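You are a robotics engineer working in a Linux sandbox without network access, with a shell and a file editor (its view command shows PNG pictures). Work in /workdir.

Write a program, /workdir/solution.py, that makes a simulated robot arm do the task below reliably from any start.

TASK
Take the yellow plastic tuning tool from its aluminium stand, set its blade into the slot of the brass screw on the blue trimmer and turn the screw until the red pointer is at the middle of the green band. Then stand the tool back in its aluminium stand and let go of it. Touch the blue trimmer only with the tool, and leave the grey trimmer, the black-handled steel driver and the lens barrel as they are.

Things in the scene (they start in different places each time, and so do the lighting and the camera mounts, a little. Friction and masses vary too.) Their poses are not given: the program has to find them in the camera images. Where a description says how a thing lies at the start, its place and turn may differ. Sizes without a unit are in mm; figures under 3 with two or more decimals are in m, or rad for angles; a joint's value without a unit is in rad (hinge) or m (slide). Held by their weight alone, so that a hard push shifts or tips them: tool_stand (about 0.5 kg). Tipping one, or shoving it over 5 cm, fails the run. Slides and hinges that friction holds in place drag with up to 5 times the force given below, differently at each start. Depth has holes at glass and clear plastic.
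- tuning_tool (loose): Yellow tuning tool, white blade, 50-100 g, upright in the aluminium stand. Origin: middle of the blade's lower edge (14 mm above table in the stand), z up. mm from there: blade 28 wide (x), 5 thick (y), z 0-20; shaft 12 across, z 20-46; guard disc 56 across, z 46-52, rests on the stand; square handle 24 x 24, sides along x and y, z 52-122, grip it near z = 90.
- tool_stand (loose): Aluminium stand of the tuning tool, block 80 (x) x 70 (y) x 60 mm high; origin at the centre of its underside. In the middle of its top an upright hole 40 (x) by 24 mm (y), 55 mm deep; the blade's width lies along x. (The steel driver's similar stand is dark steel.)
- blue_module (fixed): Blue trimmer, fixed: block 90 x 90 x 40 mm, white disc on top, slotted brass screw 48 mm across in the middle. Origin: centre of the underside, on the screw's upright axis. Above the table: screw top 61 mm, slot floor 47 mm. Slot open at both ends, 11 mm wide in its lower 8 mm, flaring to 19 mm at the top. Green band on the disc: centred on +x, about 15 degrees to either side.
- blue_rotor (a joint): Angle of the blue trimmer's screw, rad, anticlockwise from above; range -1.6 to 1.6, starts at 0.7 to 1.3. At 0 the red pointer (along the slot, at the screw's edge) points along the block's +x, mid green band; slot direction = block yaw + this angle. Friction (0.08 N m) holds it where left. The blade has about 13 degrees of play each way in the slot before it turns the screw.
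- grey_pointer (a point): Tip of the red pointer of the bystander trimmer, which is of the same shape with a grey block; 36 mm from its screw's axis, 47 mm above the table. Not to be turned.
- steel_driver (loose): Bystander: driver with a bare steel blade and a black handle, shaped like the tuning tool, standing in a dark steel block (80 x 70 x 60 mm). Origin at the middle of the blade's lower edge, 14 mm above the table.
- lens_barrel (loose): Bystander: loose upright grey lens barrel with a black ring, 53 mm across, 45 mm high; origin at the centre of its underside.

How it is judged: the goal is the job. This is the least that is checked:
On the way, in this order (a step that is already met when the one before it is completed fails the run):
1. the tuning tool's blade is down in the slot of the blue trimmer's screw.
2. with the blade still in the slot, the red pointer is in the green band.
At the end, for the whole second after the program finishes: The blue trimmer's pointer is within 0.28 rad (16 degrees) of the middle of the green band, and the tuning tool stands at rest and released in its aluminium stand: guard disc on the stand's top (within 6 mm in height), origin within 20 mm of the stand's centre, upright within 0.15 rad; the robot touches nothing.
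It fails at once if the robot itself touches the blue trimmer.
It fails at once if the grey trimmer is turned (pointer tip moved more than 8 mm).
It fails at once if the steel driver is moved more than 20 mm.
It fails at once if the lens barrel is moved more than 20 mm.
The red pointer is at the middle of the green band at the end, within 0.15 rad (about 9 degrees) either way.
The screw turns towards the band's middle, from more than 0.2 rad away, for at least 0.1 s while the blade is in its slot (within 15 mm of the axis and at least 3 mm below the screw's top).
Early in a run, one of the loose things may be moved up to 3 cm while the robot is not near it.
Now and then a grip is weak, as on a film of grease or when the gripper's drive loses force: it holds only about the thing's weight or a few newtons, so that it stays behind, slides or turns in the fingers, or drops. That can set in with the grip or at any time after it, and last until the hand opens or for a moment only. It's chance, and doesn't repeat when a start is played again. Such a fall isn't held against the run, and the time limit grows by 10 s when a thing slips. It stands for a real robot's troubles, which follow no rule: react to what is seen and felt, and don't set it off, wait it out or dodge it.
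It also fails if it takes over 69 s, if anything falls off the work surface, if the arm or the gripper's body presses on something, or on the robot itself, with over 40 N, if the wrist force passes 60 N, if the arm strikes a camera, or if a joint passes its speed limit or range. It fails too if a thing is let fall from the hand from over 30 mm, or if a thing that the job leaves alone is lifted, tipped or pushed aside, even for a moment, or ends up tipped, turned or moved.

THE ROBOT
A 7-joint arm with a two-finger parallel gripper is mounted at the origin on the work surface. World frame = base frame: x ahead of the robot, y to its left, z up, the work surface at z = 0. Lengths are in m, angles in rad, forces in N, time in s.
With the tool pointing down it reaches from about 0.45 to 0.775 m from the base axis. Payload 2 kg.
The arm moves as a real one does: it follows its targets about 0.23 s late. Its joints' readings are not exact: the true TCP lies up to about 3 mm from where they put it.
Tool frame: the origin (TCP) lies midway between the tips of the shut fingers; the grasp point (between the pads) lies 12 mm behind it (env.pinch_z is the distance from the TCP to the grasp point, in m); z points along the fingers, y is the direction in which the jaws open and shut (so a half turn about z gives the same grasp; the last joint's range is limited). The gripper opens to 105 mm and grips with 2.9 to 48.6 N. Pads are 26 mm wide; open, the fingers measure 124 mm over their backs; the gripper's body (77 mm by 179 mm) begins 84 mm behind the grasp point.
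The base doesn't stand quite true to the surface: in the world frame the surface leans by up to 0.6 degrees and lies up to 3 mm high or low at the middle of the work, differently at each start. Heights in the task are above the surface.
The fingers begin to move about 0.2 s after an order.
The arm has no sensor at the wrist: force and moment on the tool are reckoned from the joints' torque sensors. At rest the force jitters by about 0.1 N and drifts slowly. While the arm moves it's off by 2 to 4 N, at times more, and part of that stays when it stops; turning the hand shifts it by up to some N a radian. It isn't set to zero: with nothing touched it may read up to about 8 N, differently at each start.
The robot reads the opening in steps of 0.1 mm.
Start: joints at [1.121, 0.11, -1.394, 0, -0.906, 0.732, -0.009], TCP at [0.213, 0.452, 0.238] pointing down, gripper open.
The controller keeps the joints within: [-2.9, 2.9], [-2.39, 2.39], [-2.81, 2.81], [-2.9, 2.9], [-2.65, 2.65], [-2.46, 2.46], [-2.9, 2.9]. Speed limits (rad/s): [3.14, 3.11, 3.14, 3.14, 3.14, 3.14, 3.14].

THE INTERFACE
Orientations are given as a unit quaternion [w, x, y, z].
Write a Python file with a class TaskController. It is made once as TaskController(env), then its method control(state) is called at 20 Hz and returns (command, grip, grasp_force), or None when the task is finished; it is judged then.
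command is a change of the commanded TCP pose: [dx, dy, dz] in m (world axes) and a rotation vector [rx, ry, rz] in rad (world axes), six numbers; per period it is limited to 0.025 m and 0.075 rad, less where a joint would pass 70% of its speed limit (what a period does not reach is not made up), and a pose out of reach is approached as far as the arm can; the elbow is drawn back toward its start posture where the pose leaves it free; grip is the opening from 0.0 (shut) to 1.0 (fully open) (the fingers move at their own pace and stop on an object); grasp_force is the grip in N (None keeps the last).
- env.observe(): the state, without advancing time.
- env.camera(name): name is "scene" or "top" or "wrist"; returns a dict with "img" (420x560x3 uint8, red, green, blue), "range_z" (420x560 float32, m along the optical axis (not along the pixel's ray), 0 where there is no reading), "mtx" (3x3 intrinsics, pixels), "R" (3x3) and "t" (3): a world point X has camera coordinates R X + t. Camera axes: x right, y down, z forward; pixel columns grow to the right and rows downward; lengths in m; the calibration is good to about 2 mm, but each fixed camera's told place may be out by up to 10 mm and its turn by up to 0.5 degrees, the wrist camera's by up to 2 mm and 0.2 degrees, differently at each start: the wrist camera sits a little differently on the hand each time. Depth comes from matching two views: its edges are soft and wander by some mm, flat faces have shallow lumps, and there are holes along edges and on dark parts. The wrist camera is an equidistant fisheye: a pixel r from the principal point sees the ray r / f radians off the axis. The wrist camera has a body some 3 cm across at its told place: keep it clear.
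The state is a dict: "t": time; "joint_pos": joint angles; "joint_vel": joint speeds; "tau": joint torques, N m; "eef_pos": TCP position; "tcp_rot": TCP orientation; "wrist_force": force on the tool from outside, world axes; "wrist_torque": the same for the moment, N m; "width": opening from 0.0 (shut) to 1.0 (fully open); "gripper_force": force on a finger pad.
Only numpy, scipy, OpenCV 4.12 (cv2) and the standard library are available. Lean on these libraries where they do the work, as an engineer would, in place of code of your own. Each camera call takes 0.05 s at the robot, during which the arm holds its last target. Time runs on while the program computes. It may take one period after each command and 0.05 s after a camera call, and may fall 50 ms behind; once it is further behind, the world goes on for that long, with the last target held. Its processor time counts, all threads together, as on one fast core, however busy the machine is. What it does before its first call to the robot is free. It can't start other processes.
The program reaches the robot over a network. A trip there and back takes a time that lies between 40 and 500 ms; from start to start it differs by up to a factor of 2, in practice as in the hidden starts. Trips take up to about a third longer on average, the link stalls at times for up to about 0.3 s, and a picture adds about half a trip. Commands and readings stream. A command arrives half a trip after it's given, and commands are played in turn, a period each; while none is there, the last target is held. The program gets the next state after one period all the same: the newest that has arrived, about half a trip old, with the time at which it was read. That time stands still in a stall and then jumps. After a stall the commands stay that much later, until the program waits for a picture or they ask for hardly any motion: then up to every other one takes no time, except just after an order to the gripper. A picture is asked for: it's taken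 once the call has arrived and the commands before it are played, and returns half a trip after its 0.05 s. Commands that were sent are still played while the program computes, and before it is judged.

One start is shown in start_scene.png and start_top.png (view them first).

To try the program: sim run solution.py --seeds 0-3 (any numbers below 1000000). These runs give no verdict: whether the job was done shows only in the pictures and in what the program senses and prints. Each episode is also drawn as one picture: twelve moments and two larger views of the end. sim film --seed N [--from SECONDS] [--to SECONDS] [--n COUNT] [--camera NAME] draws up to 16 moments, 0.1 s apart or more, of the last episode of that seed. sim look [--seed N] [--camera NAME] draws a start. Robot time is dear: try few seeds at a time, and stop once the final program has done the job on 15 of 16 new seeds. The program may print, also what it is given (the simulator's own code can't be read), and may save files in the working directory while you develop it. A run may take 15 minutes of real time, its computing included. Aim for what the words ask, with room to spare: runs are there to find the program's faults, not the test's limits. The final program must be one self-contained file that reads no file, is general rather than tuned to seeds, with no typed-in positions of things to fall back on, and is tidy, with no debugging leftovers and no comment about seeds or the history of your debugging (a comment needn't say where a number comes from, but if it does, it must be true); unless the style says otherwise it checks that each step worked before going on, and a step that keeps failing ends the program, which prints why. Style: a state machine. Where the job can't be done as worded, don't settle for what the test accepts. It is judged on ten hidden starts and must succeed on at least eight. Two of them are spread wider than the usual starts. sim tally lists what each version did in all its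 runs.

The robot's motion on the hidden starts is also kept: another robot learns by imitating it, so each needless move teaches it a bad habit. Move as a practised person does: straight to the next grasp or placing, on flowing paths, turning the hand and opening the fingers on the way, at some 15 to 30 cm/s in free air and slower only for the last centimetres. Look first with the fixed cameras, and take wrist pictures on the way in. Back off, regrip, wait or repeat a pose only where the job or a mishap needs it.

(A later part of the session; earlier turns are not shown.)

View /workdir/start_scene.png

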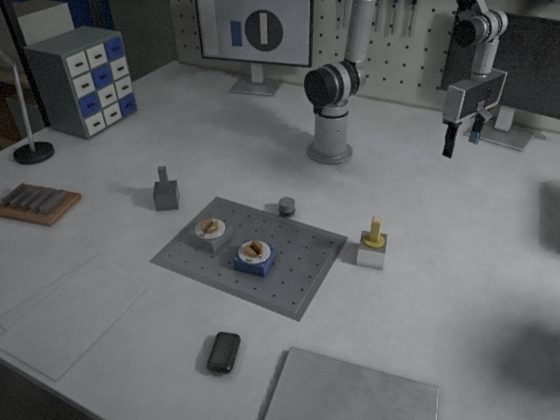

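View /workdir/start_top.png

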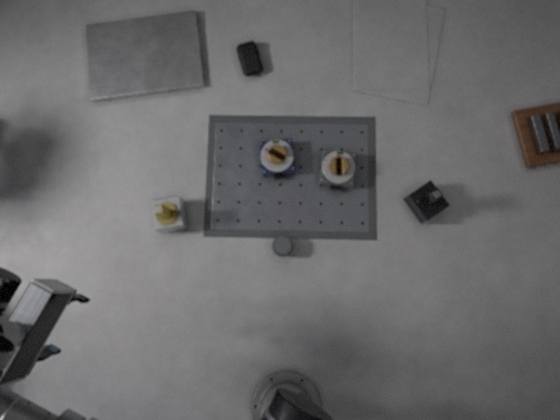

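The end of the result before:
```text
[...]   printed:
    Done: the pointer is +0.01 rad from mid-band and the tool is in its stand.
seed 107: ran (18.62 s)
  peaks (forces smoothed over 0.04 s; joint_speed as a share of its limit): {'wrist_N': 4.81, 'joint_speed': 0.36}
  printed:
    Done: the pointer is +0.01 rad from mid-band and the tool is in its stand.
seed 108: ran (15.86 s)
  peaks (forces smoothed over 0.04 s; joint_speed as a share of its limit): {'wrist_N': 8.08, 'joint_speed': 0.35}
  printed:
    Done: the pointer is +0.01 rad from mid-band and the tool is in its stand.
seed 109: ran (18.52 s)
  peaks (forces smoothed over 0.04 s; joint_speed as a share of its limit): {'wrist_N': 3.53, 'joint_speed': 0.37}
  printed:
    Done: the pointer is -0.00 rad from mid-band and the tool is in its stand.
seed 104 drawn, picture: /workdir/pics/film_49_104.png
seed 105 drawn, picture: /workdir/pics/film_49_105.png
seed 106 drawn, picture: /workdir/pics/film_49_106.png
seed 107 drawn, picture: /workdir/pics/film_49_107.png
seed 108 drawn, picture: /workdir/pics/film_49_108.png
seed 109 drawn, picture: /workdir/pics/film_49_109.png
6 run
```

```bash
cd /workdir && sim run solution.py --seeds 110-115; sim tally | tail -3
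```

```text
seed 110: ran (18.77 s)
  peaks (forces smoothed over 0.04 s; joint_speed as a share of its limit): {'wrist_N': 3.6, 'joint_speed': 0.41}
  printed:
    Done: the pointer is +0.01 rad from mid-band and the tool is in its stand.
seed 111: ran (19.45 s)
  peaks (forces smoothed over 0.04 s; joint_speed as a share of its limit): {'wrist_N': 7.7, 'joint_speed': 0.36}
  printed:
    Done: the pointer is +0.00 rad from mid-band and the tool is in its stand.
seed 112: ran (17.41 s)
  peaks (forces smoothed over 0.04 s; joint_speed as a share of its limit): {'wrist_N': 9.21, 'joint_speed': 0.36}
  printed:
    Done: the pointer is +0.02 rad from mid-band and the tool is in its stand.
seed 113: ran (23.68 s)
  peaks (forces smoothed over 0.04 s; joint_speed as a share of its limit): {'wrist_N': 8.16, 'joint_speed': 0.37}
  printed:
    5.4 s: the grip is weak
    7.5 s: the grip is weak
    9.6 s: the grip is weak
    Done: the pointer is +0.00 rad from mid-band and the tool is in its stand.
seed 114: ran (18.48 s)
  peaks (forces smoothed over 0.04 s; joint_speed as a share of its limit): {'wrist_N': 9.04, 'joint_speed': 0.36}
  printed:
    Done: the pointer is +0.00 rad from mid-band and the tool is in its stand.
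seed 115: ran (18.97 s)
  peaks (forces smoothed over 0.04 s; joint_speed as a share of its limit): {'wrist_N': 8.02, 'joint_speed': 0.36}
  printed:
    Done: the pointer is +0.01 rad from mid-band and the tool is in its stand.
seed 110 drawn, picture: /workdir/pics/film_55_110.png
seed 111 drawn, picture: /workdir/pics/film_55_111.png
seed 112 drawn, picture: /workdir/pics/film_55_112.png
seed 113 drawn, picture: /workdir/pics/film_55_113.png
seed 114 drawn, picture: /workdir/pics/film_55_114.png
seed 115 drawn, picture: /workdir/pics/film_55_115.png
6 run
version 10, dev/run.py: 2 runs, on seeds 16-17; peak wrist force 14 N, highest fall 1 mm, largest shift of a thing to be left alone 0 mm
version 11, dev/run.py: 2 runs, on seeds 20-21; peak wrist force 9 N, highest fall 1 mm, largest shift of a thing to be left alone 0 mm
version 12, solution.py as it stands: 16 runs, on seeds 100-115; peak wrist force 9 N, highest fall 3 mm, largest shift of a thing to be left alone 0 mm
```

```bash
cd /workdir && sim film --seed 113 --from 4.0 --to 12.0 --n 16 --camera wrist; sim film --seed 113 --from 4.0 --to 12.0 --n 16 --camera scene
```

```text
picture: /workdir/pics/part_2_113.png
picture: /workdir/pics/part_3_113.png
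```

View /workdir/pics/part_2_113.png

View /workdir/pics/part_3_113.png

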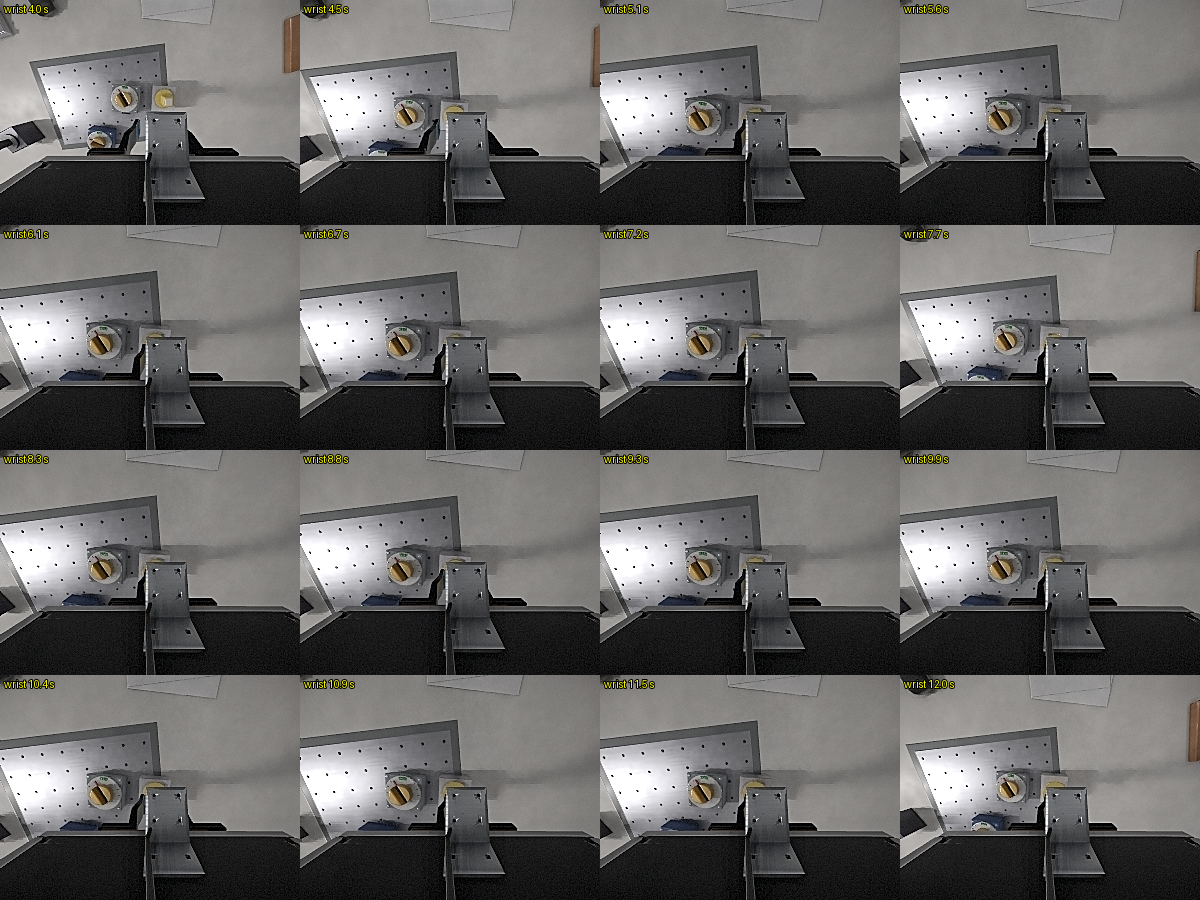

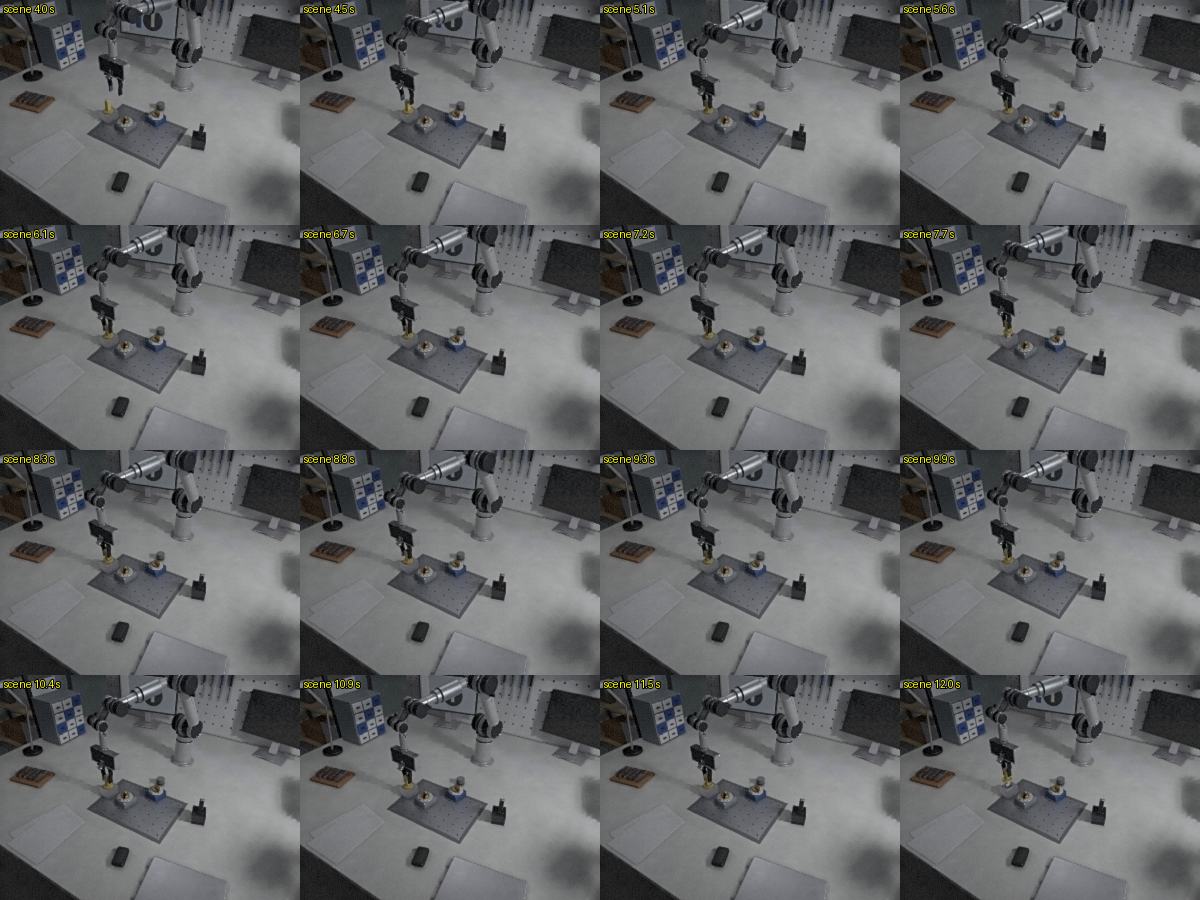

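```bash
cd /workdir && sim film --seed 113 --from 4.7 --to 6.2 --n 16 --camera wrist; sim film --seed 113 --from 6.6 --to 8.1 --n 16 --camera wrist; sim film --seed 113 --from 8.7 --to 10.2 --n 16 --camera wrist; sim film --seed 113 --from 7.6 --to 7.7 --n 2 --camera wrist; ls -t pics | head -5; cat dev/show.py | head -40
```

```text
picture: /workdir/pics/part_4_113.png
picture: /workdir/pics/part_5_113.png
picture: /workdir/pics/part_6_113.png
picture: /workdir/pics/part_7_113.png
part_7_113.png
part_6_113.png
part_5_113.png
part_4_113.png
part_3_113.png
import sys,pickle,numpy as np,cv2,glob
from scipy.spatial.transform import Rotation as Rot
np.set_printoptions(precision=1,suppress=True,linewidth=220)
def load(k): return pickle.load(open(glob.glob('/workdir/dev/data/r_%s*.pkl'%k)[0],'rb'))
if __name__=='__main__':
  if sys.argv[1]=='pics':
    rows=[]
    for k in sys.argv[2:]:
        P=[p for p in load(k)[1] if p['name']=='wrist'][1:]
        ims=[cv2.putText(p['img'][50:300,150:430,::-1].copy(),'%.1f %s'%(p['st']['t'],p['state']),(3,12),0,.45,(0,0,255)) for p in P]
        while len(ims)%7:ims.append(ims[0]*0)
        rows+=[np.hstack(ims[i:i+7]) for i in range(0,len(ims),7)]
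    cv2.imwrite('/workdir/pics/v.png',np.vstack(rows))
  else:
    log=load(sys.argv[2])[0];a,b,n=float(sys.argv[3]),float(sys.argv[4]),int(sys.argv[5])
    for st,p,q,g,f,name in log[::n]:
        if a<=st['t']<=b:
            R=Rot.from_quat(st['tcp_rot'],scalar_first=True);x=R.apply([-1,0,0]);xc=Rot.from_quat(q).apply([-1,0,0])
            print('%.2f %-10s'%(st['t'],name[:10]),p*1000,(st['eef_pos']-p)*1000,'yaw %.3f %.3f'%(np.arctan2(xc[1],xc[0]),np.arctan2(x[1],x[0])),'F',st['wrist_force'],'Tz %.2f %.2f'%(st['wrist_torque'][2],st['tau'][6]),'w %.1f/%.0f gf %.1f'%(st['width']*105,g*105,st['gripper_force']))
```

View /workdir/pics/part_4_113.png

View /workdir/pics/part_5_113.png

View /workdir/pics/part_6_113.png

View /workdir/pics/part_7_113.png

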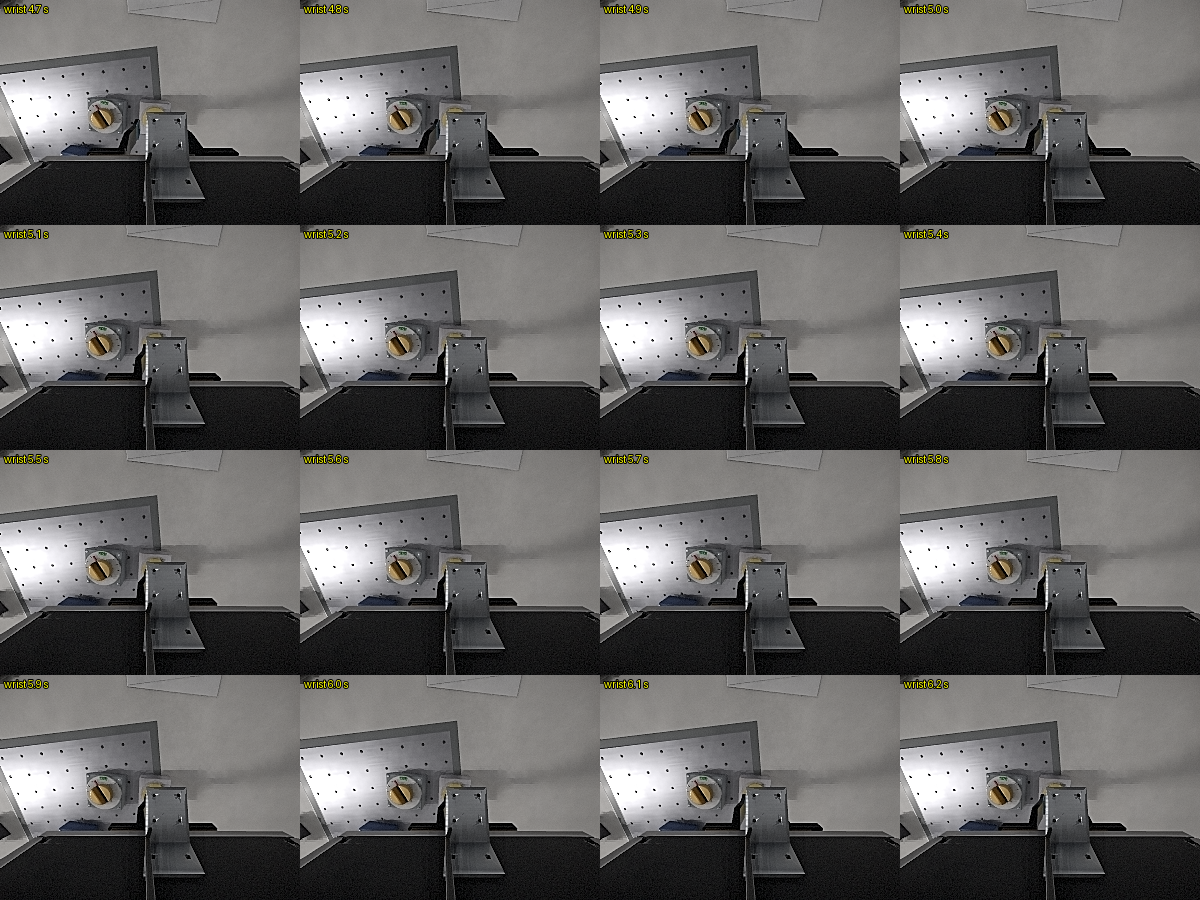

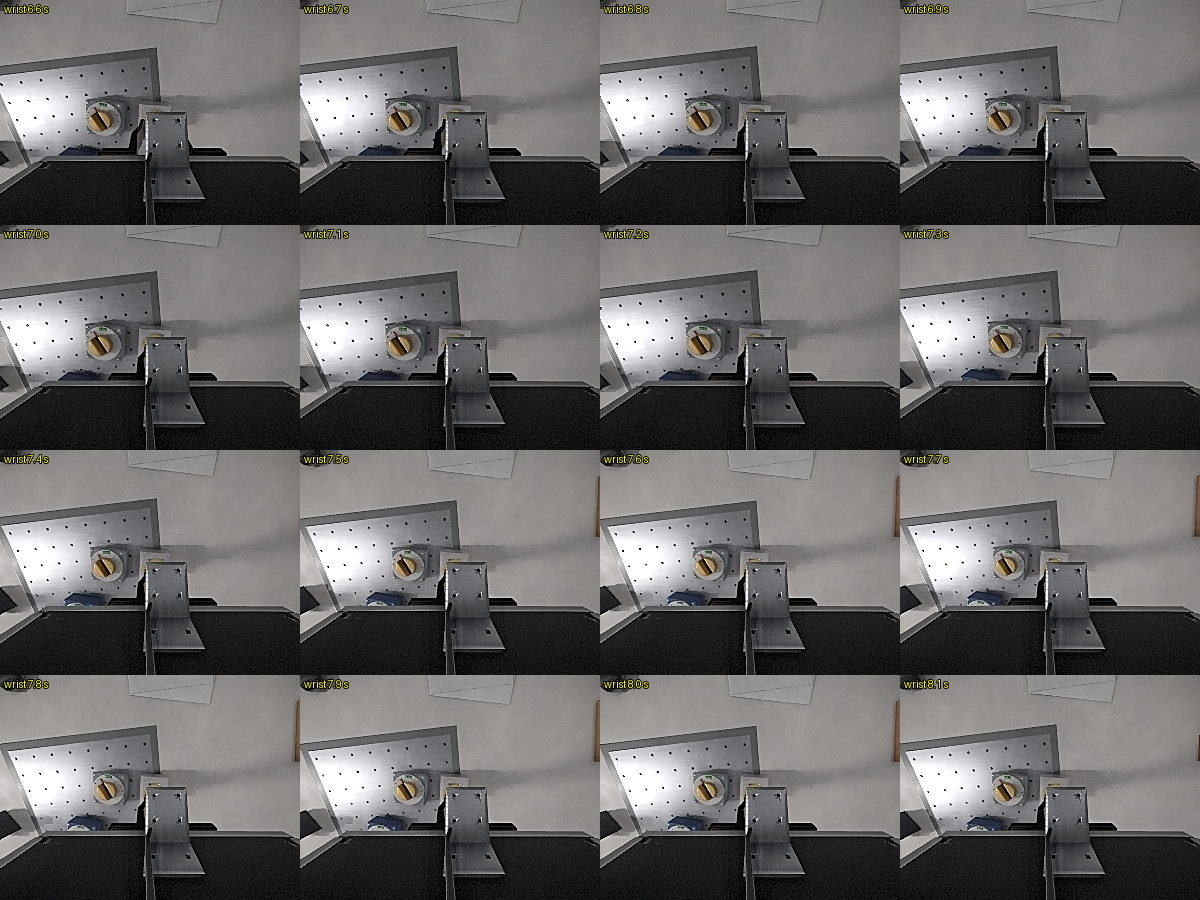

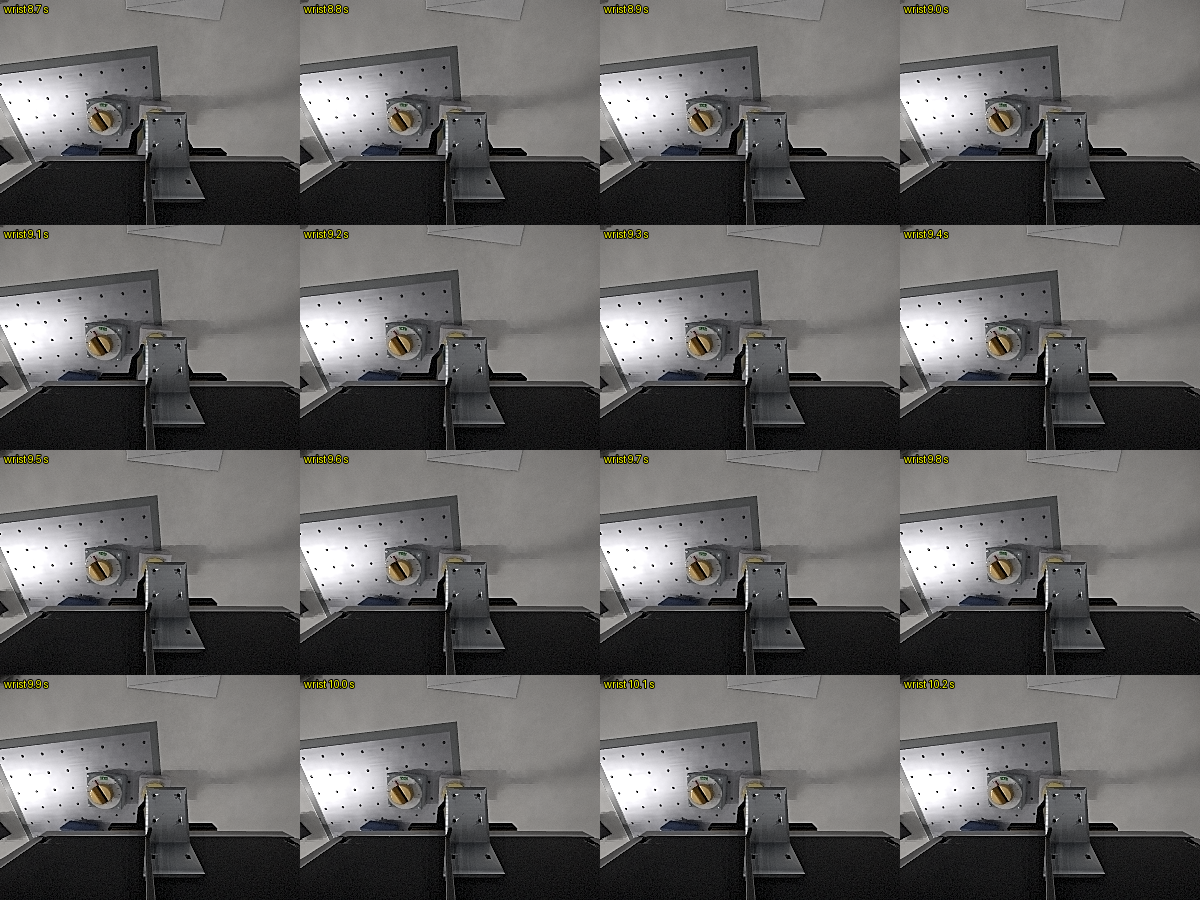

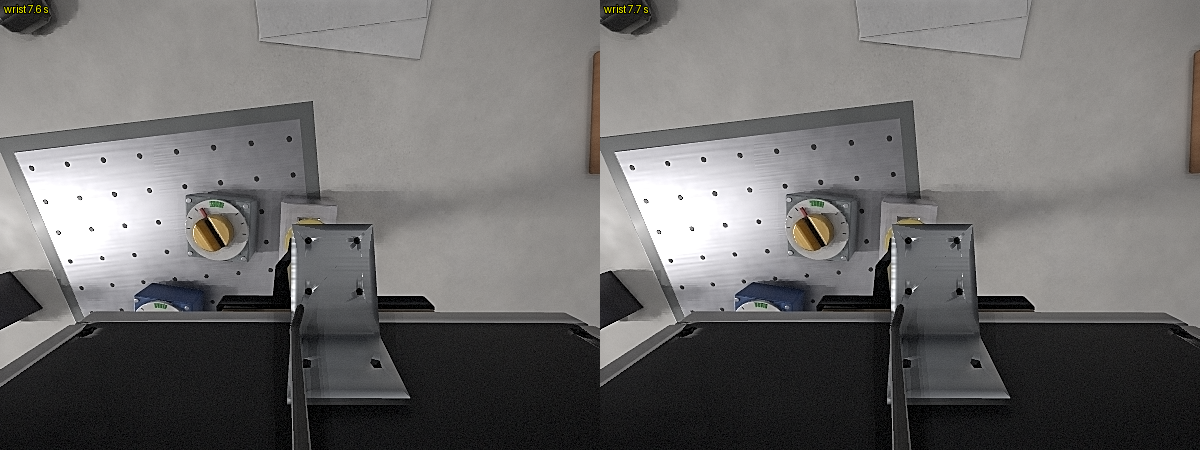

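```bash
cd /workdir && python3 - <<'EOF'
import pickle,glob,numpy as np
for f in sorted(glob.glob('dev/data/r_*.pkl')):
    log=pickle.load(open(f,'rb'))[0]
    i=1
    while i<len(log):
        if log[i][3]==0 and log[i-1][3]>0:
            j=i
            while j<len(log) and log[j][3]==0 and log[j][0]['gripper_force']<3: j+=1
            seg=[l for l in log[j-1:j+12]]
            print(f[-13:-4],'%5.1f'%log[i][0]['t'],' '.join('%4.1f/%-4.1f'%(l[0]['width']*105,l[0]['gripper_force']) for l in seg))
        i+=1
EOF
cat dev/reg.py; cat dev/hook.py
```

```text
215123509   3.0 25.6/0.0  23.8/40.0 23.8/40.0 23.8/40.0 23.8/40.0 23.8/40.0 23.8/40.0 23.8/40.0 23.8/40.0 23.8/40.0 23.8/40.0 23.8/40.0 23.8/40.0
215124810   5.4 24.0/0.0  23.8/40.0 23.8/40.0 23.8/40.0 23.8/40.0 23.8/40.0 23.8/40.0 23.8/40.0 23.8/40.0 23.8/40.0 23.8/40.0 23.8/40.0 23.8/40.0
215128366   5.4 29.8/0.0  23.8/40.1 23.8/40.0 23.8/40.0 23.8/40.0 23.8/40.0 23.8/40.0 23.8/40.0 23.8/40.0 23.8/40.0 23.8/40.0 23.8/40.0 23.8/40.0
215285463   3.7 27.0/0.0  23.8/40.0 23.8/40.0 23.8/40.0 23.8/40.0 23.8/40.0 23.8/40.0 23.8/40.0 23.8/40.0 23.8/40.0 23.8/40.0 23.8/40.0 23.8/40.0
215285463   6.1 26.6/0.0  23.8/40.0 23.8/40.0 23.8/40.0 23.8/40.0 23.8/40.0 23.8/40.0 23.8/40.0 23.8/40.0 23.8/40.0 23.8/40.0 23.8/40.0 23.8/40.0
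215285463   8.1 30.1/0.0  23.8/40.0 23.8/40.0 23.8/40.0 23.8/40.0 23.8/40.0 23.8/40.0 23.8/40.0 23.8/40.0 23.8/40.0 23.8/40.0 23.8/40.0 23.8/40.0
215285463  10.6 25.2/0.1  23.8/40.0 23.8/40.0 23.8/40.0 23.8/40.0 23.8/40.0 23.8/40.0 23.8/40.0 23.8/40.0 23.8/40.0 23.8/40.0 23.8/40.0 23.8/40.0
215285463  12.8 27.7/0.0  23.7/40.0 23.7/40.0 23.7/40.0 23.7/40.0 23.7/40.0 23.7/40.0 23.7/40.0 23.7/40.0 23.7/40.0 23.7/40.0 23.7/40.0 23.7/40.0
215285463  14.9 26.6/0.1  23.7/39.9 23.7/39.9 23.7/39.9 23.7/39.9 23.7/39.9 23.7/39.9 23.7/39.9 23.7/39.9
215285933   3.2 27.0/0.6  23.8/40.0 23.8/40.0 23.8/40.0 23.8/40.0 23.8/40.0 23.8/40.0 23.8/40.0 23.8/40.0 23.8/40.0 23.8/40.0 23.8/40.0 23.8/40.0
215285933   5.4 25.2/0.0  23.8/40.0 23.8/40.0 23.8/40.0 23.8/40.0 23.8/40.0 23.8/40.0 23.8/40.0 23.8/40.0 23.8/40.0 23.8/40.0 23.8/40.0 23.8/40.0
215285933   7.3 23.9/0.5  23.8/40.0 23.8/40.0 23.8/40.0 23.8/40.0 23.8/40.0 23.8/40.0 23.8/40.0 23.8/40.0 23.8/40.0 23.8/40.0 23.8/40.0 23.8/40.0
215285933   9.4 27.7/0.0  23.8/40.0 23.8/40.0 23.8/40.0 23.8/40.0 23.8/40.0 23.8/40.0 23.8/40.0 23.8/40.0 23.8/40.0 23.8/40.0 23.8/40.0 23.8/40.0
215285933  11.4 26.6/0.0  23.8/40.0 23.8/40.0 23.8/40.0 23.8/40.0 23.8/40.0 23.8/40.0 23.8/40.0 23.8/40.0 23.8/40.0 23.8/40.0 23.8/40.0 23.8/40.0
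215285933  13.5 23.9/1.3  23.8/40.0 23.8/40.0 23.8/40.0 23.8/40.0 23.8/40.0 23.8/40.0 23.8/40.0 23.8/40.0
215287728   4.8 27.0/0.2  23.9/40.0 23.9/40.0 23.9/40.0 23.9/40.0 23.9/40.0 23.9/40.0 23.9/40.0 23.9/40.0 23.9/40.0 23.9/40.0 23.9/40.0 23.9/40.0
215287728   7.2 25.2/0.6  23.9/39.7 23.9/39.7 23.9/39.7 23.9/39.7 23.9/39.7 23.9/39.7 23.9/39.7 23.9/39.7 23.9/39.7 23.9/39.7 23.9/39.7 23.9/39.7
215287728   9.1 26.6/0.0  23.9/39.8 23.9/39.8 23.9/39.8 23.9/39.8 23.9/39.8 23.9/39.8 23.9/39.8 23.9/39.8 23.9/39.7 23.9/39.7 23.9/39.8 23.9/39.8
215287728  11.1 25.2/0.3  23.8/39.9 23.8/39.9 23.8/39.9 23.8/39.9 23.8/39.9 23.8/39.9 23.8/39.9 23.8/39.9 23.8/39.9 23.8/39.9 23.8/39.9 23.8/39.9
215287728  13.1 28.9/0.0  23.8/40.1 23.8/40.0 23.8/40.0 23.8/40.0 23.8/40.0 23.8/40.0 23.8/40.0 23.8/40.0 23.8/40.0 23.8/40.0 23.8/40.0 23.8/40.0
215287728  15.2 26.6/0.0  23.7/40.0 23.7/40.0 23.7/40.0 23.7/40.0 23.7/40.0 23.7/40.0 23.7/40.0 23.7/40.0
215290869   5.2 25.6/0.3  23.8/40.0 23.8/40.0 23.8/40.0 23.8/40.0 23.9/9.5  23.9/1.8  23.9/1.8  23.9/1.8  23.9/1.8  23.9/1.8  23.9/1.8  23.9/1.8 
215290869   6.9 27.7/0.0  23.8/40.0 23.8/40.0 23.8/40.0 23.8/40.0 23.8/40.0 23.8/40.0 23.8/40.0 23.8/40.0 23.8/40.0 23.8/40.0 23.8/40.0 23.8/40.0
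215290869   8.9 26.6/0.0  23.8/40.0 23.8/40.0 23.8/40.0 23.8/40.0 23.8/40.0 23.8/40.0 23.8/40.0 23.8/40.0 23.8/40.0 23.8/40.0 23.8/40.0 23.8/40.0
215290869  10.8 31.2/0.0  23.8/40.1 23.8/40.0 23.8/40.0 23.8/40.0 23.8/40.0 23.8/40.0 23.8/40.0 23.8/40.0 23.8/40.0 23.8/40.0 23.8/40.0 23.8/40.0
215290869  13.1 25.2/0.0  23.8/40.0 23.8/40.0 23.8/40.0 23.8/40.0 23.8/40.0 23.8/40.0 23.8/40.0 23.8/40.0 23.8/40.0 23.8/40.0 23.8/40.0 23.8/40.0
215290869  15.6 30.1/0.0  23.8/40.1 23.8/40.0 23.8/40.0 23.8/40.0 23.8/40.0 23.8/40.0 23.8/40.0 23.8/40.0
215302265   5.4 27.0/0.0  23.9/39.7 23.9/39.7 23.9/39.7 23.9/39.7 23.9/39.7 23.9/39.7 23.9/39.7 23.9/39.7 23.9/39.7 23.9/39.7 23.9/39.7 23.9/39.7
215303959   3.5 27.0/0.0  23.8/40.0 23.8/40.0 23.8/40.0 23.8/40.0 23.8/40.0 23.8/40.0 23.8/40.0 23.8/40.0 23.8/40.0 23.8/40.0 23.8/40.0 23.8/40.0
215303959   5.6 27.7/0.0  23.8/40.0 23.8/40.0 23.8/40.0 23.8/40.0 23.8/40.0 23.8/40.0 23.8/40.0 23.8/40.0 23.8/40.0 23.8/40.0 23.8/40.0 23.8/40.0
215303959   7.6 27.7/0.0  23.8/40.0 23.8/40.0 23.8/40.0 23.8/40.0 23.8/40.0 23.8/40.0 23.8/40.0 23.8/40.0 23.8/40.0 23.8/40.0 23.8/40.0 23.8/40.0
215303959   9.6 26.6/0.0  23.8/40.0 23.8/40.0 23.8/40.0 23.8/40.0 23.8/40.0 23.8/40.0 23.8/40.0 23.8/40.0 23.8/40.0 23.8/40.0 23.8/40.0 23.8/40.0
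215303959  11.7 23.9/0.6  23.8/40.0 23.8/40.0 23.8/40.0 23.8/40.0 23.8/40.0 23.8/40.0 23.8/40.0 23.8/40.0 23.8/40.0 23.8/40.0 23.8/40.0 23.8/40.0
215303959  13.9 27.7/0.0  23.8/40.0 23.8/40.0 23.8/40.0 23.8/40.0 23.8/40.0 23.8/40.0 23.8/40.0 23.8/40.0
215312533   5.5 28.4/0.0  23.8/40.0 23.8/40.0 23.8/40.0 23.8/40.0 23.8/40.0 23.8/40.0 23.8/40.0 23.8/40.0 23.8/40.0 23.8/40.0 23.8/40.0 23.8/40.0
215312533   8.1 27.7/0.0  23.8/40.0 23.8/40.0 23.8/40.0 23.8/40.0 23.8/40.0 23.8/40.0 23.8/40.0 23.8/40.0 23.8/40.0 23.8/40.0 23.8/40.0 23.8/40.0
215312533  10.1 27.7/0.0  23.8/40.0 23.8/40.0 23.8/40.0 23.8/40.0 23.8/40.0 23.8/40.0 23.8/40.0 23.8/40.0 23.8/40.0 23.8/40.0 23.8/40.0 23.8/40.0
215312533  12.2 26.6/0.0  23.8/40.0 23.8/40.0 23.8/40.0 23.8/40.0 23.8/40.0 23.8/40.0 23.8/40.0 23.8/40.0 23.8/40.0 23.8/40.0 23.8/40.0 23.8/40.0
215312533  14.6 27.7/0.0  23.8/40.0 23.8/40.0 23.8/40.0 23.8/40.0 23.8/40.0 23.8/40.0 23.8/40.0 23.8/40.0 23.8/40.0 23.8/40.0 23.8/40.0 23.8/40.0
215312533  16.6 30.1/0.0  23.8/40.0 23.8/40.0 23.8/40.0 23.8/40.0 23.8/40.0 23.8/40.0 23.8/40.0 23.8/40.0
215313323   3.3 28.4/0.0  23.8/40.0 23.8/40.0 23.8/40.0 23.8/40.0 23.8/40.0 23.8/40.0 23.8/40.0 23.8/40.0 23.8/40.0 23.8/40.0 23.8/40.0 23.8/40.0
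215783533   3.6 24.0/0.1  23.8/40.0 23.8/40.0 23.8/40.0 23.8/40.0 23.8/40.0 23.8/40.0 23.8/40.0 23.8/40.0 23.8/40.0 23.8/40.0 23.8/40.0 23.8/40.0
215783688   3.2 27.0/0.6  23.8/40.0 23.8/40.0 23.8/40.0 23.8/40.0 23.8/40.0 23.8/40.0 23.8/40.0 23.8/40.0 23.8/40.0 23.8/40.0 23.8/40.0 23.8/40.0
215785245   5.0 25.6/0.0  23.8/40.0 23.8/40.0 23.8/40.0 23.8/40.0 23.8/40.0 23.8/40.0 23.8/40.0 23.8/40.0 23.8/40.0 23.8/40.0 23.8/40.0 23.8/40.0
215787089   4.7 25.6/0.1  23.8/40.0 23.8/40.0 23.8/40.0 23.8/40.0 23.9/12.7 23.9/4.8  23.9/4.8  23.9/4.8  23.9/4.8  23.9/4.8  23.9/4.8  23.9/4.8 
215787089   6.7 27.3/0.0  23.8/40.0 23.8/40.0 23.8/40.0 23.8/40.0 23.8/40.0 23.8/40.0 23.8/40.0 23.8/40.0 23.8/40.0 23.8/40.0 23.8/40.0 23.8/40.0
215980748   3.5 27.0/0.0  23.8/40.0 23.8/40.0 23.8/40.0 23.8/40.0 23.8/40.0 23.8/40.0 23.8/40.0 23.8/40.0 23.8/40.0 23.8/40.0 23.8/40.0 23.8/40.0
215980748   6.2  0.4/0.0   0.4/0.0   0.4/0.0   0.4/0.0   0.4/0.0   0.4/0.0   0.4/0.0   3.3/0.0   8.7/0.0  17.8/0.0  24.9/0.0  33.5/0.0  42.1/0.0 
215989410   3.6 25.6/0.2  23.8/40.0 23.8/40.0 23.8/40.0 23.8/40.0 23.8/40.0 23.8/40.0 23.8/40.0 23.8/40.0 23.8/40.0 23.8/39.9 23.8/39.9 23.8/39.9
215989410  12.6 20.1/0.0  12.3/0.0   4.8/0.0   2.0/0.0   0.5/0.0   0.4/0.0   0.4/0.0   2.4/0.0   7.5/0.0  15.1/0.0  24.9/0.0  33.5/0.0  42.1/0.0 
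216003703   5.1 29.8/0.0  23.8/40.0 23.8/40.0 23.8/40.0 23.8/40.0 23.8/40.0 23.8/40.0 23.8/40.0 23.8/40.0 23.8/40.0 23.8/40.0 23.8/40.0 23.8/40.0
216003703   8.1 22.4/0.0  15.0/0.0   8.2/0.0   2.4/0.0   0.9/0.0   0.4/0.0   0.4/0.0   1.1/0.0   5.2/0.0  12.5/0.0  22.1/0.0  30.6/0.0  37.8/0.0 
216003703  15.4 28.4/0.1  24.8/37.8 24.8/37.8 24.8/37.8 24.8/37.8 23.8/24.3 23.8/23.0 23.8/22.8 23.8/22.8 23.8/22.8 23.8/22.8 23.8/22.8 23.8/22.8
216003703  29.4 31.2/0.0  23.8/40.0 23.8/40.0 23.8/40.0 23.8/40.0 23.8/40.0 23.8/40.0 23.8/40.0 23.8/40.0 23.8/40.0 23.8/40.0 23.8/40.0 23.8/40.0
216003703  35.4 29.8/0.0  23.8/39.9 23.8/39.9 23.8/39.9 23.8/39.9 23.8/39.9 23.8/39.9 23.8/39.9 23.8/39.9 23.8/39.9 23.8/39.9 23.8/39.9 23.8/39.9
216014009   5.0 28.4/0.0  23.8/39.9 23.8/39.9 23.8/39.9 23.8/39.9 23.8/39.9 23.8/39.9 23.8/39.9 23.8/39.9 23.8/39.9 23.8/39.9 23.8/39.9 23.8/39.9
216014009   7.4  0.4/0.0   0.4/0.0   0.4/0.0   0.4/0.0   0.4/0.0   0.4/0.0   0.4/0.0   1.7/0.0   8.7/0.0  15.1/0.0  24.9/0.0  33.5/0.0  43.6/0.0 
216014009  14.6 25.6/0.0  23.9/39.5 23.9/39.5 23.9/39.5 23.9/39.5 23.9/39.5 23.9/39.5 23.9/39.5 23.9/39.5 23.9/39.5 23.9/39.5 23.9/39.5 23.9/39.5
216014009  31.6 27.0/0.0  23.8/40.0 23.8/39.9 23.8/39.9 23.8/39.9 23.8/39.9 23.8/39.9 23.8/39.9 23.8/39.9 23.8/39.9 23.8/39.9 23.8/39.9 23.8/39.9
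216196139   3.6 25.6/0.3  23.8/40.0 23.8/40.0 23.8/40.0 23.8/40.0 23.8/40.0 23.8/40.0 23.8/40.0 23.8/40.0 23.8/40.0 23.8/40.0 23.8/40.0 23.8/40.0
216196139  12.1  0.4/0.0   0.4/0.0   0.4/0.0   0.4/0.0   0.4/0.0   0.4/0.0   0.4/0.0   4.2/0.0  11.2/0.0  19.3/0.0  27.7/0.0  34.4/0.0  38.4/0.0 
216196139  21.0 28.0/0.0  23.8/39.7 23.8/39.7 23.8/39.7 23.8/39.7 23.8/39.7 23.8/39.7 23.8/39.7 23.8/39.7 23.8/39.7 23.8/39.7 23.8/39.7 23.8/39.7
216200180   2.9 27.0/0.4  23.8/39.9 23.8/39.9 23.8/39.9 23.8/39.9 23.8/39.9 23.8/39.9 23.8/39.9 23.8/39.9 23.8/39.9 23.8/39.9 23.8/39.9 23.8/39.9
216200180   5.2  0.4/0.0   0.4/0.0   0.4/0.0   0.4/0.0   0.4/0.0   0.4/0.0   0.4/0.0   3.3/0.0   7.5/0.0  13.8/0.0  26.3/0.0  34.4/0.0  38.1/0.0 
216200180  12.9 33.0/0.0  24.3/35.4 24.2/39.1 24.2/39.1 24.2/39.1 24.2/39.1 24.2/39.1 24.2/39.1 24.2/39.1 24.2/39.0 24.2/39.0 24.2/39.0 24.2/39.0
216200180  27.7 28.4/0.0  23.8/39.9 23.8/39.9 23.8/39.9 23.8/39.9 23.8/39.9 23.8/39.9 23.8/39.9 23.8/39.9 23.8/39.9 23.8/39.9 23.8/39.9 23.8/39.9
216203457   4.0 25.6/0.1  23.8/40.0 23.8/39.9 23.8/39.9 23.8/39.9 23.8/39.9 23.8/39.9 23.8/39.9 23.8/39.9 23.8/39.9 23.8/39.9 23.8/39.9 23.8/39.9
216203457   6.9  0.4/0.0   0.4/0.0   0.4/0.0   0.4/0.0   0.4/0.0   0.4/0.0   0.4/0.0   5.2/0.0  11.2/0.0  20.7/0.0  27.7/0.0  36.0/0.0  38.6/0.0 
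216203457  18.1 25.4/0.1  23.9/39.3 23.9/39.3 23.9/39.3 23.9/39.3 23.9/39.3 23.9/39.3 23.9/39.3 23.9/39.3 23.9/39.3 23.9/39.3 23.9/39.3 23.9/39.3
216203457  32.6 28.4/0.0  23.8/39.9 23.8/39.9 23.8/39.9 23.8/39.9 23.8/39.9 23.8/39.9 23.8/39.9 23.8/39.9 23.8/39.9 23.8/39.9 23.8/39.9 23.8/39.9
216211127   4.9 25.6/0.0  23.8/40.0 23.8/40.0 23.8/40.0 23.8/40.0 23.8/40.0 23.8/40.0 23.8/40.0 23.8/40.0 23.8/40.0 23.8/40.0 23.8/40.0 23.8/40.0
216211127   7.6  0.4/0.0   0.4/0.0   0.4/0.0   0.4/0.0   0.4/0.0   0.4/0.0   0.4/0.0   4.2/0.0  12.5/0.0  20.7/0.0  27.7/0.0  35.3/0.0  38.6/0.0 
216211127  16.9 29.3/0.0  23.8/40.0 23.8/40.0 23.8/40.0 23.8/40.0 23.9/13.7 23.9/9.0  23.9/8.5  23.9/8.5  23.9/8.5  23.9/8.5  23.9/8.5  23.8/40.0
216211127  30.8 25.6/0.0  23.8/40.0 23.8/40.0 23.8/40.0 23.8/40.0 23.8/40.0 23.8/40.0 23.8/40.0 23.8/40.0 23.8/40.0 23.8/40.0 23.8/40.0 23.8/40.0
216270262   3.4 28.4/0.0  23.8/40.0 23.8/40.0 23.8/40.0 23.8/40.0 23.8/40.0 23.8/40.0 23.8/40.0 23.8/40.0 23.8/40.0 23.8/40.0 23.8/40.0 23.8/40.0
216270262  10.7 35.8/0.0  29.4/40.0 29.3/40.0 29.3/40.0 29.3/40.0 29.3/40.0 29.3/40.0 29.3/40.0 29.3/40.0 29.3/40.0 29.3/40.0 29.3/40.0 29.3/40.0
216271840   3.7 27.0/0.3  23.8/39.9 23.8/39.9 23.8/39.9 23.8/39.9 23.8/39.9 23.8/39.9 23.8/39.9 23.8/39.9 23.8/39.9 23.8/39.9 23.8/39.9 23.8/39.9
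216271840  12.2 27.5/0.4  25.6/38.2 25.6/38.1 25.6/38.1 25.6/38.1 25.6/38.1 25.6/38.1 25.6/38.1 25.6/38.1 25.6/38.1 25.6/38.1 25.6/38.1 25.6/38.1
216275883   5.1 31.2/0.0  23.8/39.9 23.8/40.0 23.8/40.0 23.8/40.0 23.8/40.0 23.8/40.0 23.8/40.0 23.8/40.0 23.8/40.0 23.8/39.9 23.8/39.9 23.8/39.9
216275883  12.9 29.5/0.0  25.6/29.8 25.2/38.4 25.2/38.4 25.1/38.3 25.1/38.3 25.1/38.3 25.1/38.3 25.1/38.3 25.1/38.3 25.1/38.3 25.1/38.4 25.1/38.4
216295997   4.5 28.4/0.0  24.2/39.5 24.2/39.5 24.2/39.5 24.2/39.5 23.8/24.0 23.8/20.8 23.8/20.5 23.8/20.4 23.8/20.4 23.8/20.4 23.8/20.4 23.8/20.4
216321019   5.0 24.2/0.7  23.8/40.0 23.8/40.0 23.8/40.0 23.8/40.0 23.8/40.0 23.8/40.0 23.8/40.0 23.8/40.0 23.8/40.0 23.8/40.0 23.8/40.0 23.8/40.0
216321019  13.6  3.4/0.0   1.4/0.0   0.4/0.0   0.4/0.0   0.4/0.0   0.4/0.0   0.4/0.0   0.4/0.0   4.2/0.0   9.9/0.0  19.3/0.0  27.7/0.0  36.3/0.0 
216321019  23.1 35.8/0.0  28.0/6.5  27.2/40.0 27.2/40.0 27.2/40.0 27.2/40.0 27.2/40.0 27.2/40.0 27.2/40.0 27.2/40.0 27.2/40.0 27.2/40.0 27.2/40.0
216321019  36.9 29.3/0.0  24.5/38.5 24.5/38.4 24.5/38.4 24.5/38.4 24.5/38.4 24.5/38.4 24.5/38.4 24.5/38.4 24.5/38.4 24.5/38.4 24.5/38.4 24.5/38.4
216477020   3.7 27.0/0.0  23.8/39.9 23.8/39.9 23.8/39.9 23.8/39.9 23.8/39.9 23.8/39.9 23.8/39.9 23.8/39.9 23.8/39.9 23.8/39.9 23.8/39.9 23.8/39.9
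216477020  12.5 29.3/0.0  23.8/39.8 23.8/39.8 23.8/39.8 23.8/39.8 23.8/39.8 23.8/39.8 23.8/39.8 23.8/39.8 23.8/39.8 23.8/39.8 23.8/39.8 23.8/39.8
216481760   3.4 28.4/0.0  23.8/40.0 23.8/40.0 23.8/40.0 23.8/40.0 23.8/40.0 23.8/40.0 23.8/40.0 23.8/30.0 23.9/8.5  23.9/6.9  23.9/6.9  23.9/6.9 
216481760   5.7 23.9/1.9  23.8/40.0 23.8/40.0 23.8/40.0 23.8/40.0 23.8/40.0 23.8/40.0 23.8/40.0 23.8/40.0 23.8/40.0 23.8/40.0 23.8/40.0 23.8/40.0
216481760  13.6 29.7/0.0  23.8/39.8 23.8/39.8 23.8/39.8 23.8/39.8 23.8/39.8 23.8/39.8 23.8/39.8 23.8/39.8 23.8/39.8 23.8/39.8 23.8/39.8 23.8/39.8
216501835   3.2 25.6/0.0  23.8/40.0 23.8/40.0 23.8/40.0 23.8/40.0 23.8/40.0 23.8/40.0 23.8/40.0 23.8/40.0 23.8/40.0 23.8/40.0 23.8/40.0 23.8/40.0
216501835   5.8 30.6/0.0  23.8/40.0 23.8/40.0 23.8/40.0 23.8/40.0 23.8/40.0 23.8/40.0 23.8/40.0 23.8/40.0 23.8/40.0 23.8/40.0 23.8/40.0 23.8/40.0
216501835  14.2 29.3/0.0  23.8/39.9 23.8/39.8 23.8/39.8 23.8/39.8 23.8/39.8 23.8/39.8 23.8/39.8 23.8/39.8 23.8/39.8 23.8/39.8 23.8/39.8 23.8/39.8
216502616   3.4 24.2/0.8  23.8/39.9 23.8/40.0 23.8/40.0 23.8/40.0 23.8/40.0 23.8/40.0 23.8/40.0 23.8/40.0 23.8/40.0 23.8/40.0 23.8/40.0 23.8/40.0
216502616   6.0 29.3/0.0  23.8/39.9 23.8/39.9 23.8/39.9 23.8/39.9 23.8/39.9 23.8/39.9 23.8/39.9 23.8/39.9 23.8/39.9 23.8/39.9 23.8/39.9 23.8/39.9
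216502616  16.1 31.8/0.0  23.8/39.8 23.8/39.8 23.8/39.8 23.8/39.8 23.8/39.8 23.8/39.8 23.8/39.8 23.8/39.8 23.8/39.8 23.8/39.8 23.8/39.8 23.8/39.8
from a3 import *
import os,time
def degrade(s,sat,gain):
    s=dict(s);im=s['img'].astype('f4');g=im.mean(2,keepdims=True);s['img']=np.clip((g+(im-g)*sat)*gain,0,255).astype('u1');return s
sat,gain=float(os.environ.get('SAT',1)),float(os.environ.get('GAIN',1));quiet=os.environ.get('Q')
keys=sys.argv[1:] or [os.path.basename(f)[2:-4] for f in sorted(glob.glob('dev/data/r_*.pkl'))]
for k in keys:
    log,pics,err=load(k);sv=Survey(View('top',degrade(pics[1],sat,gain)));a,b=sv.stand(),sv.trimmer();tr=None
    if not(a and b): print(k,'SURVEY',a is None,b is None);sv=Survey(View('top',pics[1]));a,b=sv.stand(),sv.trimmer()
    if not quiet:print(k,err*1000,a.p[:2]*1000,round(a.yaw,2),b.p[:2]*1000,round(b.yaw,2))
    w=.3
    for s,v,h in list(views(k))[1:]:
        v=View('wrist',degrade(s,sat,gain),h.R.apply(err));o='';n=s['state'];g=''
        if n in('approach_tool','view_tool','release_tool','carry_to_stand'):
            st=find_stand(v,a.p);o=st and (st.p*1000,round(st.yaw,2))
            if st and n!='carry_to_stand':
                t=find_standing_tool(v,st.shifted(.014*UP));o=t and o+(t.p*1000,round(t.yaw,2))
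                if t:w=np.median(v.warmth[v.around(t.p,.028)&(v.yellow>.06)])
        if n in('lift_tool','carry_to_trimmer','withdraw_blade','carry_to_stand'):g=find_held_guard(v,h);g=None if g is None else g*1000
        if n=='carry_to_trimmer': tr=find_trimmer(v,b.p);o=tr and (tr.base*1000,'%.3f %.3f'%(tr.band,tr.pointer))
        if n=='turn_screw' and tr: base,sup=fit_disc(v,tr.base);p=read_pointer(v,base);o=p and (base*1000,'%.2f err %.3f'%(sup,p-tr.band))
        if not quiet or o is None or g is None or (len(g) and (abs(g[0]+1)>4 or abs(g[2]-29.5)>2)):print(k,'   %-18s'%n,g,o)

# ---- dev hooks
import pickle as _pk, time as _tm, traceback as _tb
_Base = TaskController
class _Env:
    def __init__(s, env, o): s.e=env; s.o=o; s.pinch_z=env.pinch_z
    def observe(s): return s.e.observe()
    def camera(s, n):
        c=s.e.camera(n); d=dict(c); d['name']=n; d['i']=len(s.o.log); d['st']=s.e.observe(); d['state']=s.o.action.__name__; d['target']=(s.o.target.p, s.o.target.R.as_quat()); s.o.pics.append(d); return c
class TaskController(_Base):
    def __init__(s, env):
        s.log=[]; s.pics=[]; s.last=None; s.marks=[]
        super().__init__(_Env(env, s))
    def inject(s, st, out): return out
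    def control(s, st):
        try: out=super().control(st)
        except Exception: print(_tb.format_exc()); out=None
        n=s.action.__name__ if s.action else None
        if n!=s.last: s.marks.append('%.1f %s'%(st['t'],n)); s.last=n
        if out is None:
            key='%d'%(_tm.time()*1000%1e9); print(key,' | '.join(s.marks))
            _pk.dump((s.log,s.pics,s.mount_error),open('/workdir/dev/data/r_%s.pkl'%key,'wb')); return None
        out=s.inject(st,out)
        s.log.append((st,s.target.p,s.target.R.as_quat(),out[1],out[2],n))
        return out
    def measure_grip(s, view, hand):
        r=super().measure_grip(view,hand); g=find_held_guard(view,hand); print('guard',None if g is None else (g*1000).round(1),'SLIPPED' if s.slipped else ''); return r
_ft=find_trimmer
def find_trimmer(*a,**k):
    r=_ft(*a,**k); print('trim',r and (r.base.round(4),round(r.band,3),round(r.pointer,3),round(r.error,3))); return r
_fs=find_stand
def find_stand(*a,**k):
    r=_fs(*a,**k); print('stand',r and (r.p.round(4),round(r.yaw,3))); return r
_fo=find_standing_tool
def find_standing_tool(*a,**k):
    r=_fo(*a,**k); print('tool',r and (r.p.round(4),round(r.yaw,3))); return r
_rp=read_pointer
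def read_pointer(*a,**k):
    r=_rp(*a,**k); print('pointer',r and round(r,3),a[1].round(4)); return r
_ff=find_fallen_tool
def find_fallen_tool(*a,**k):
    r=_ff(*a,**k); print('fallen',r and (r.p.round(4),r.axis.round(3),r.R.as_matrix()[:,0].round(2))); return r
```

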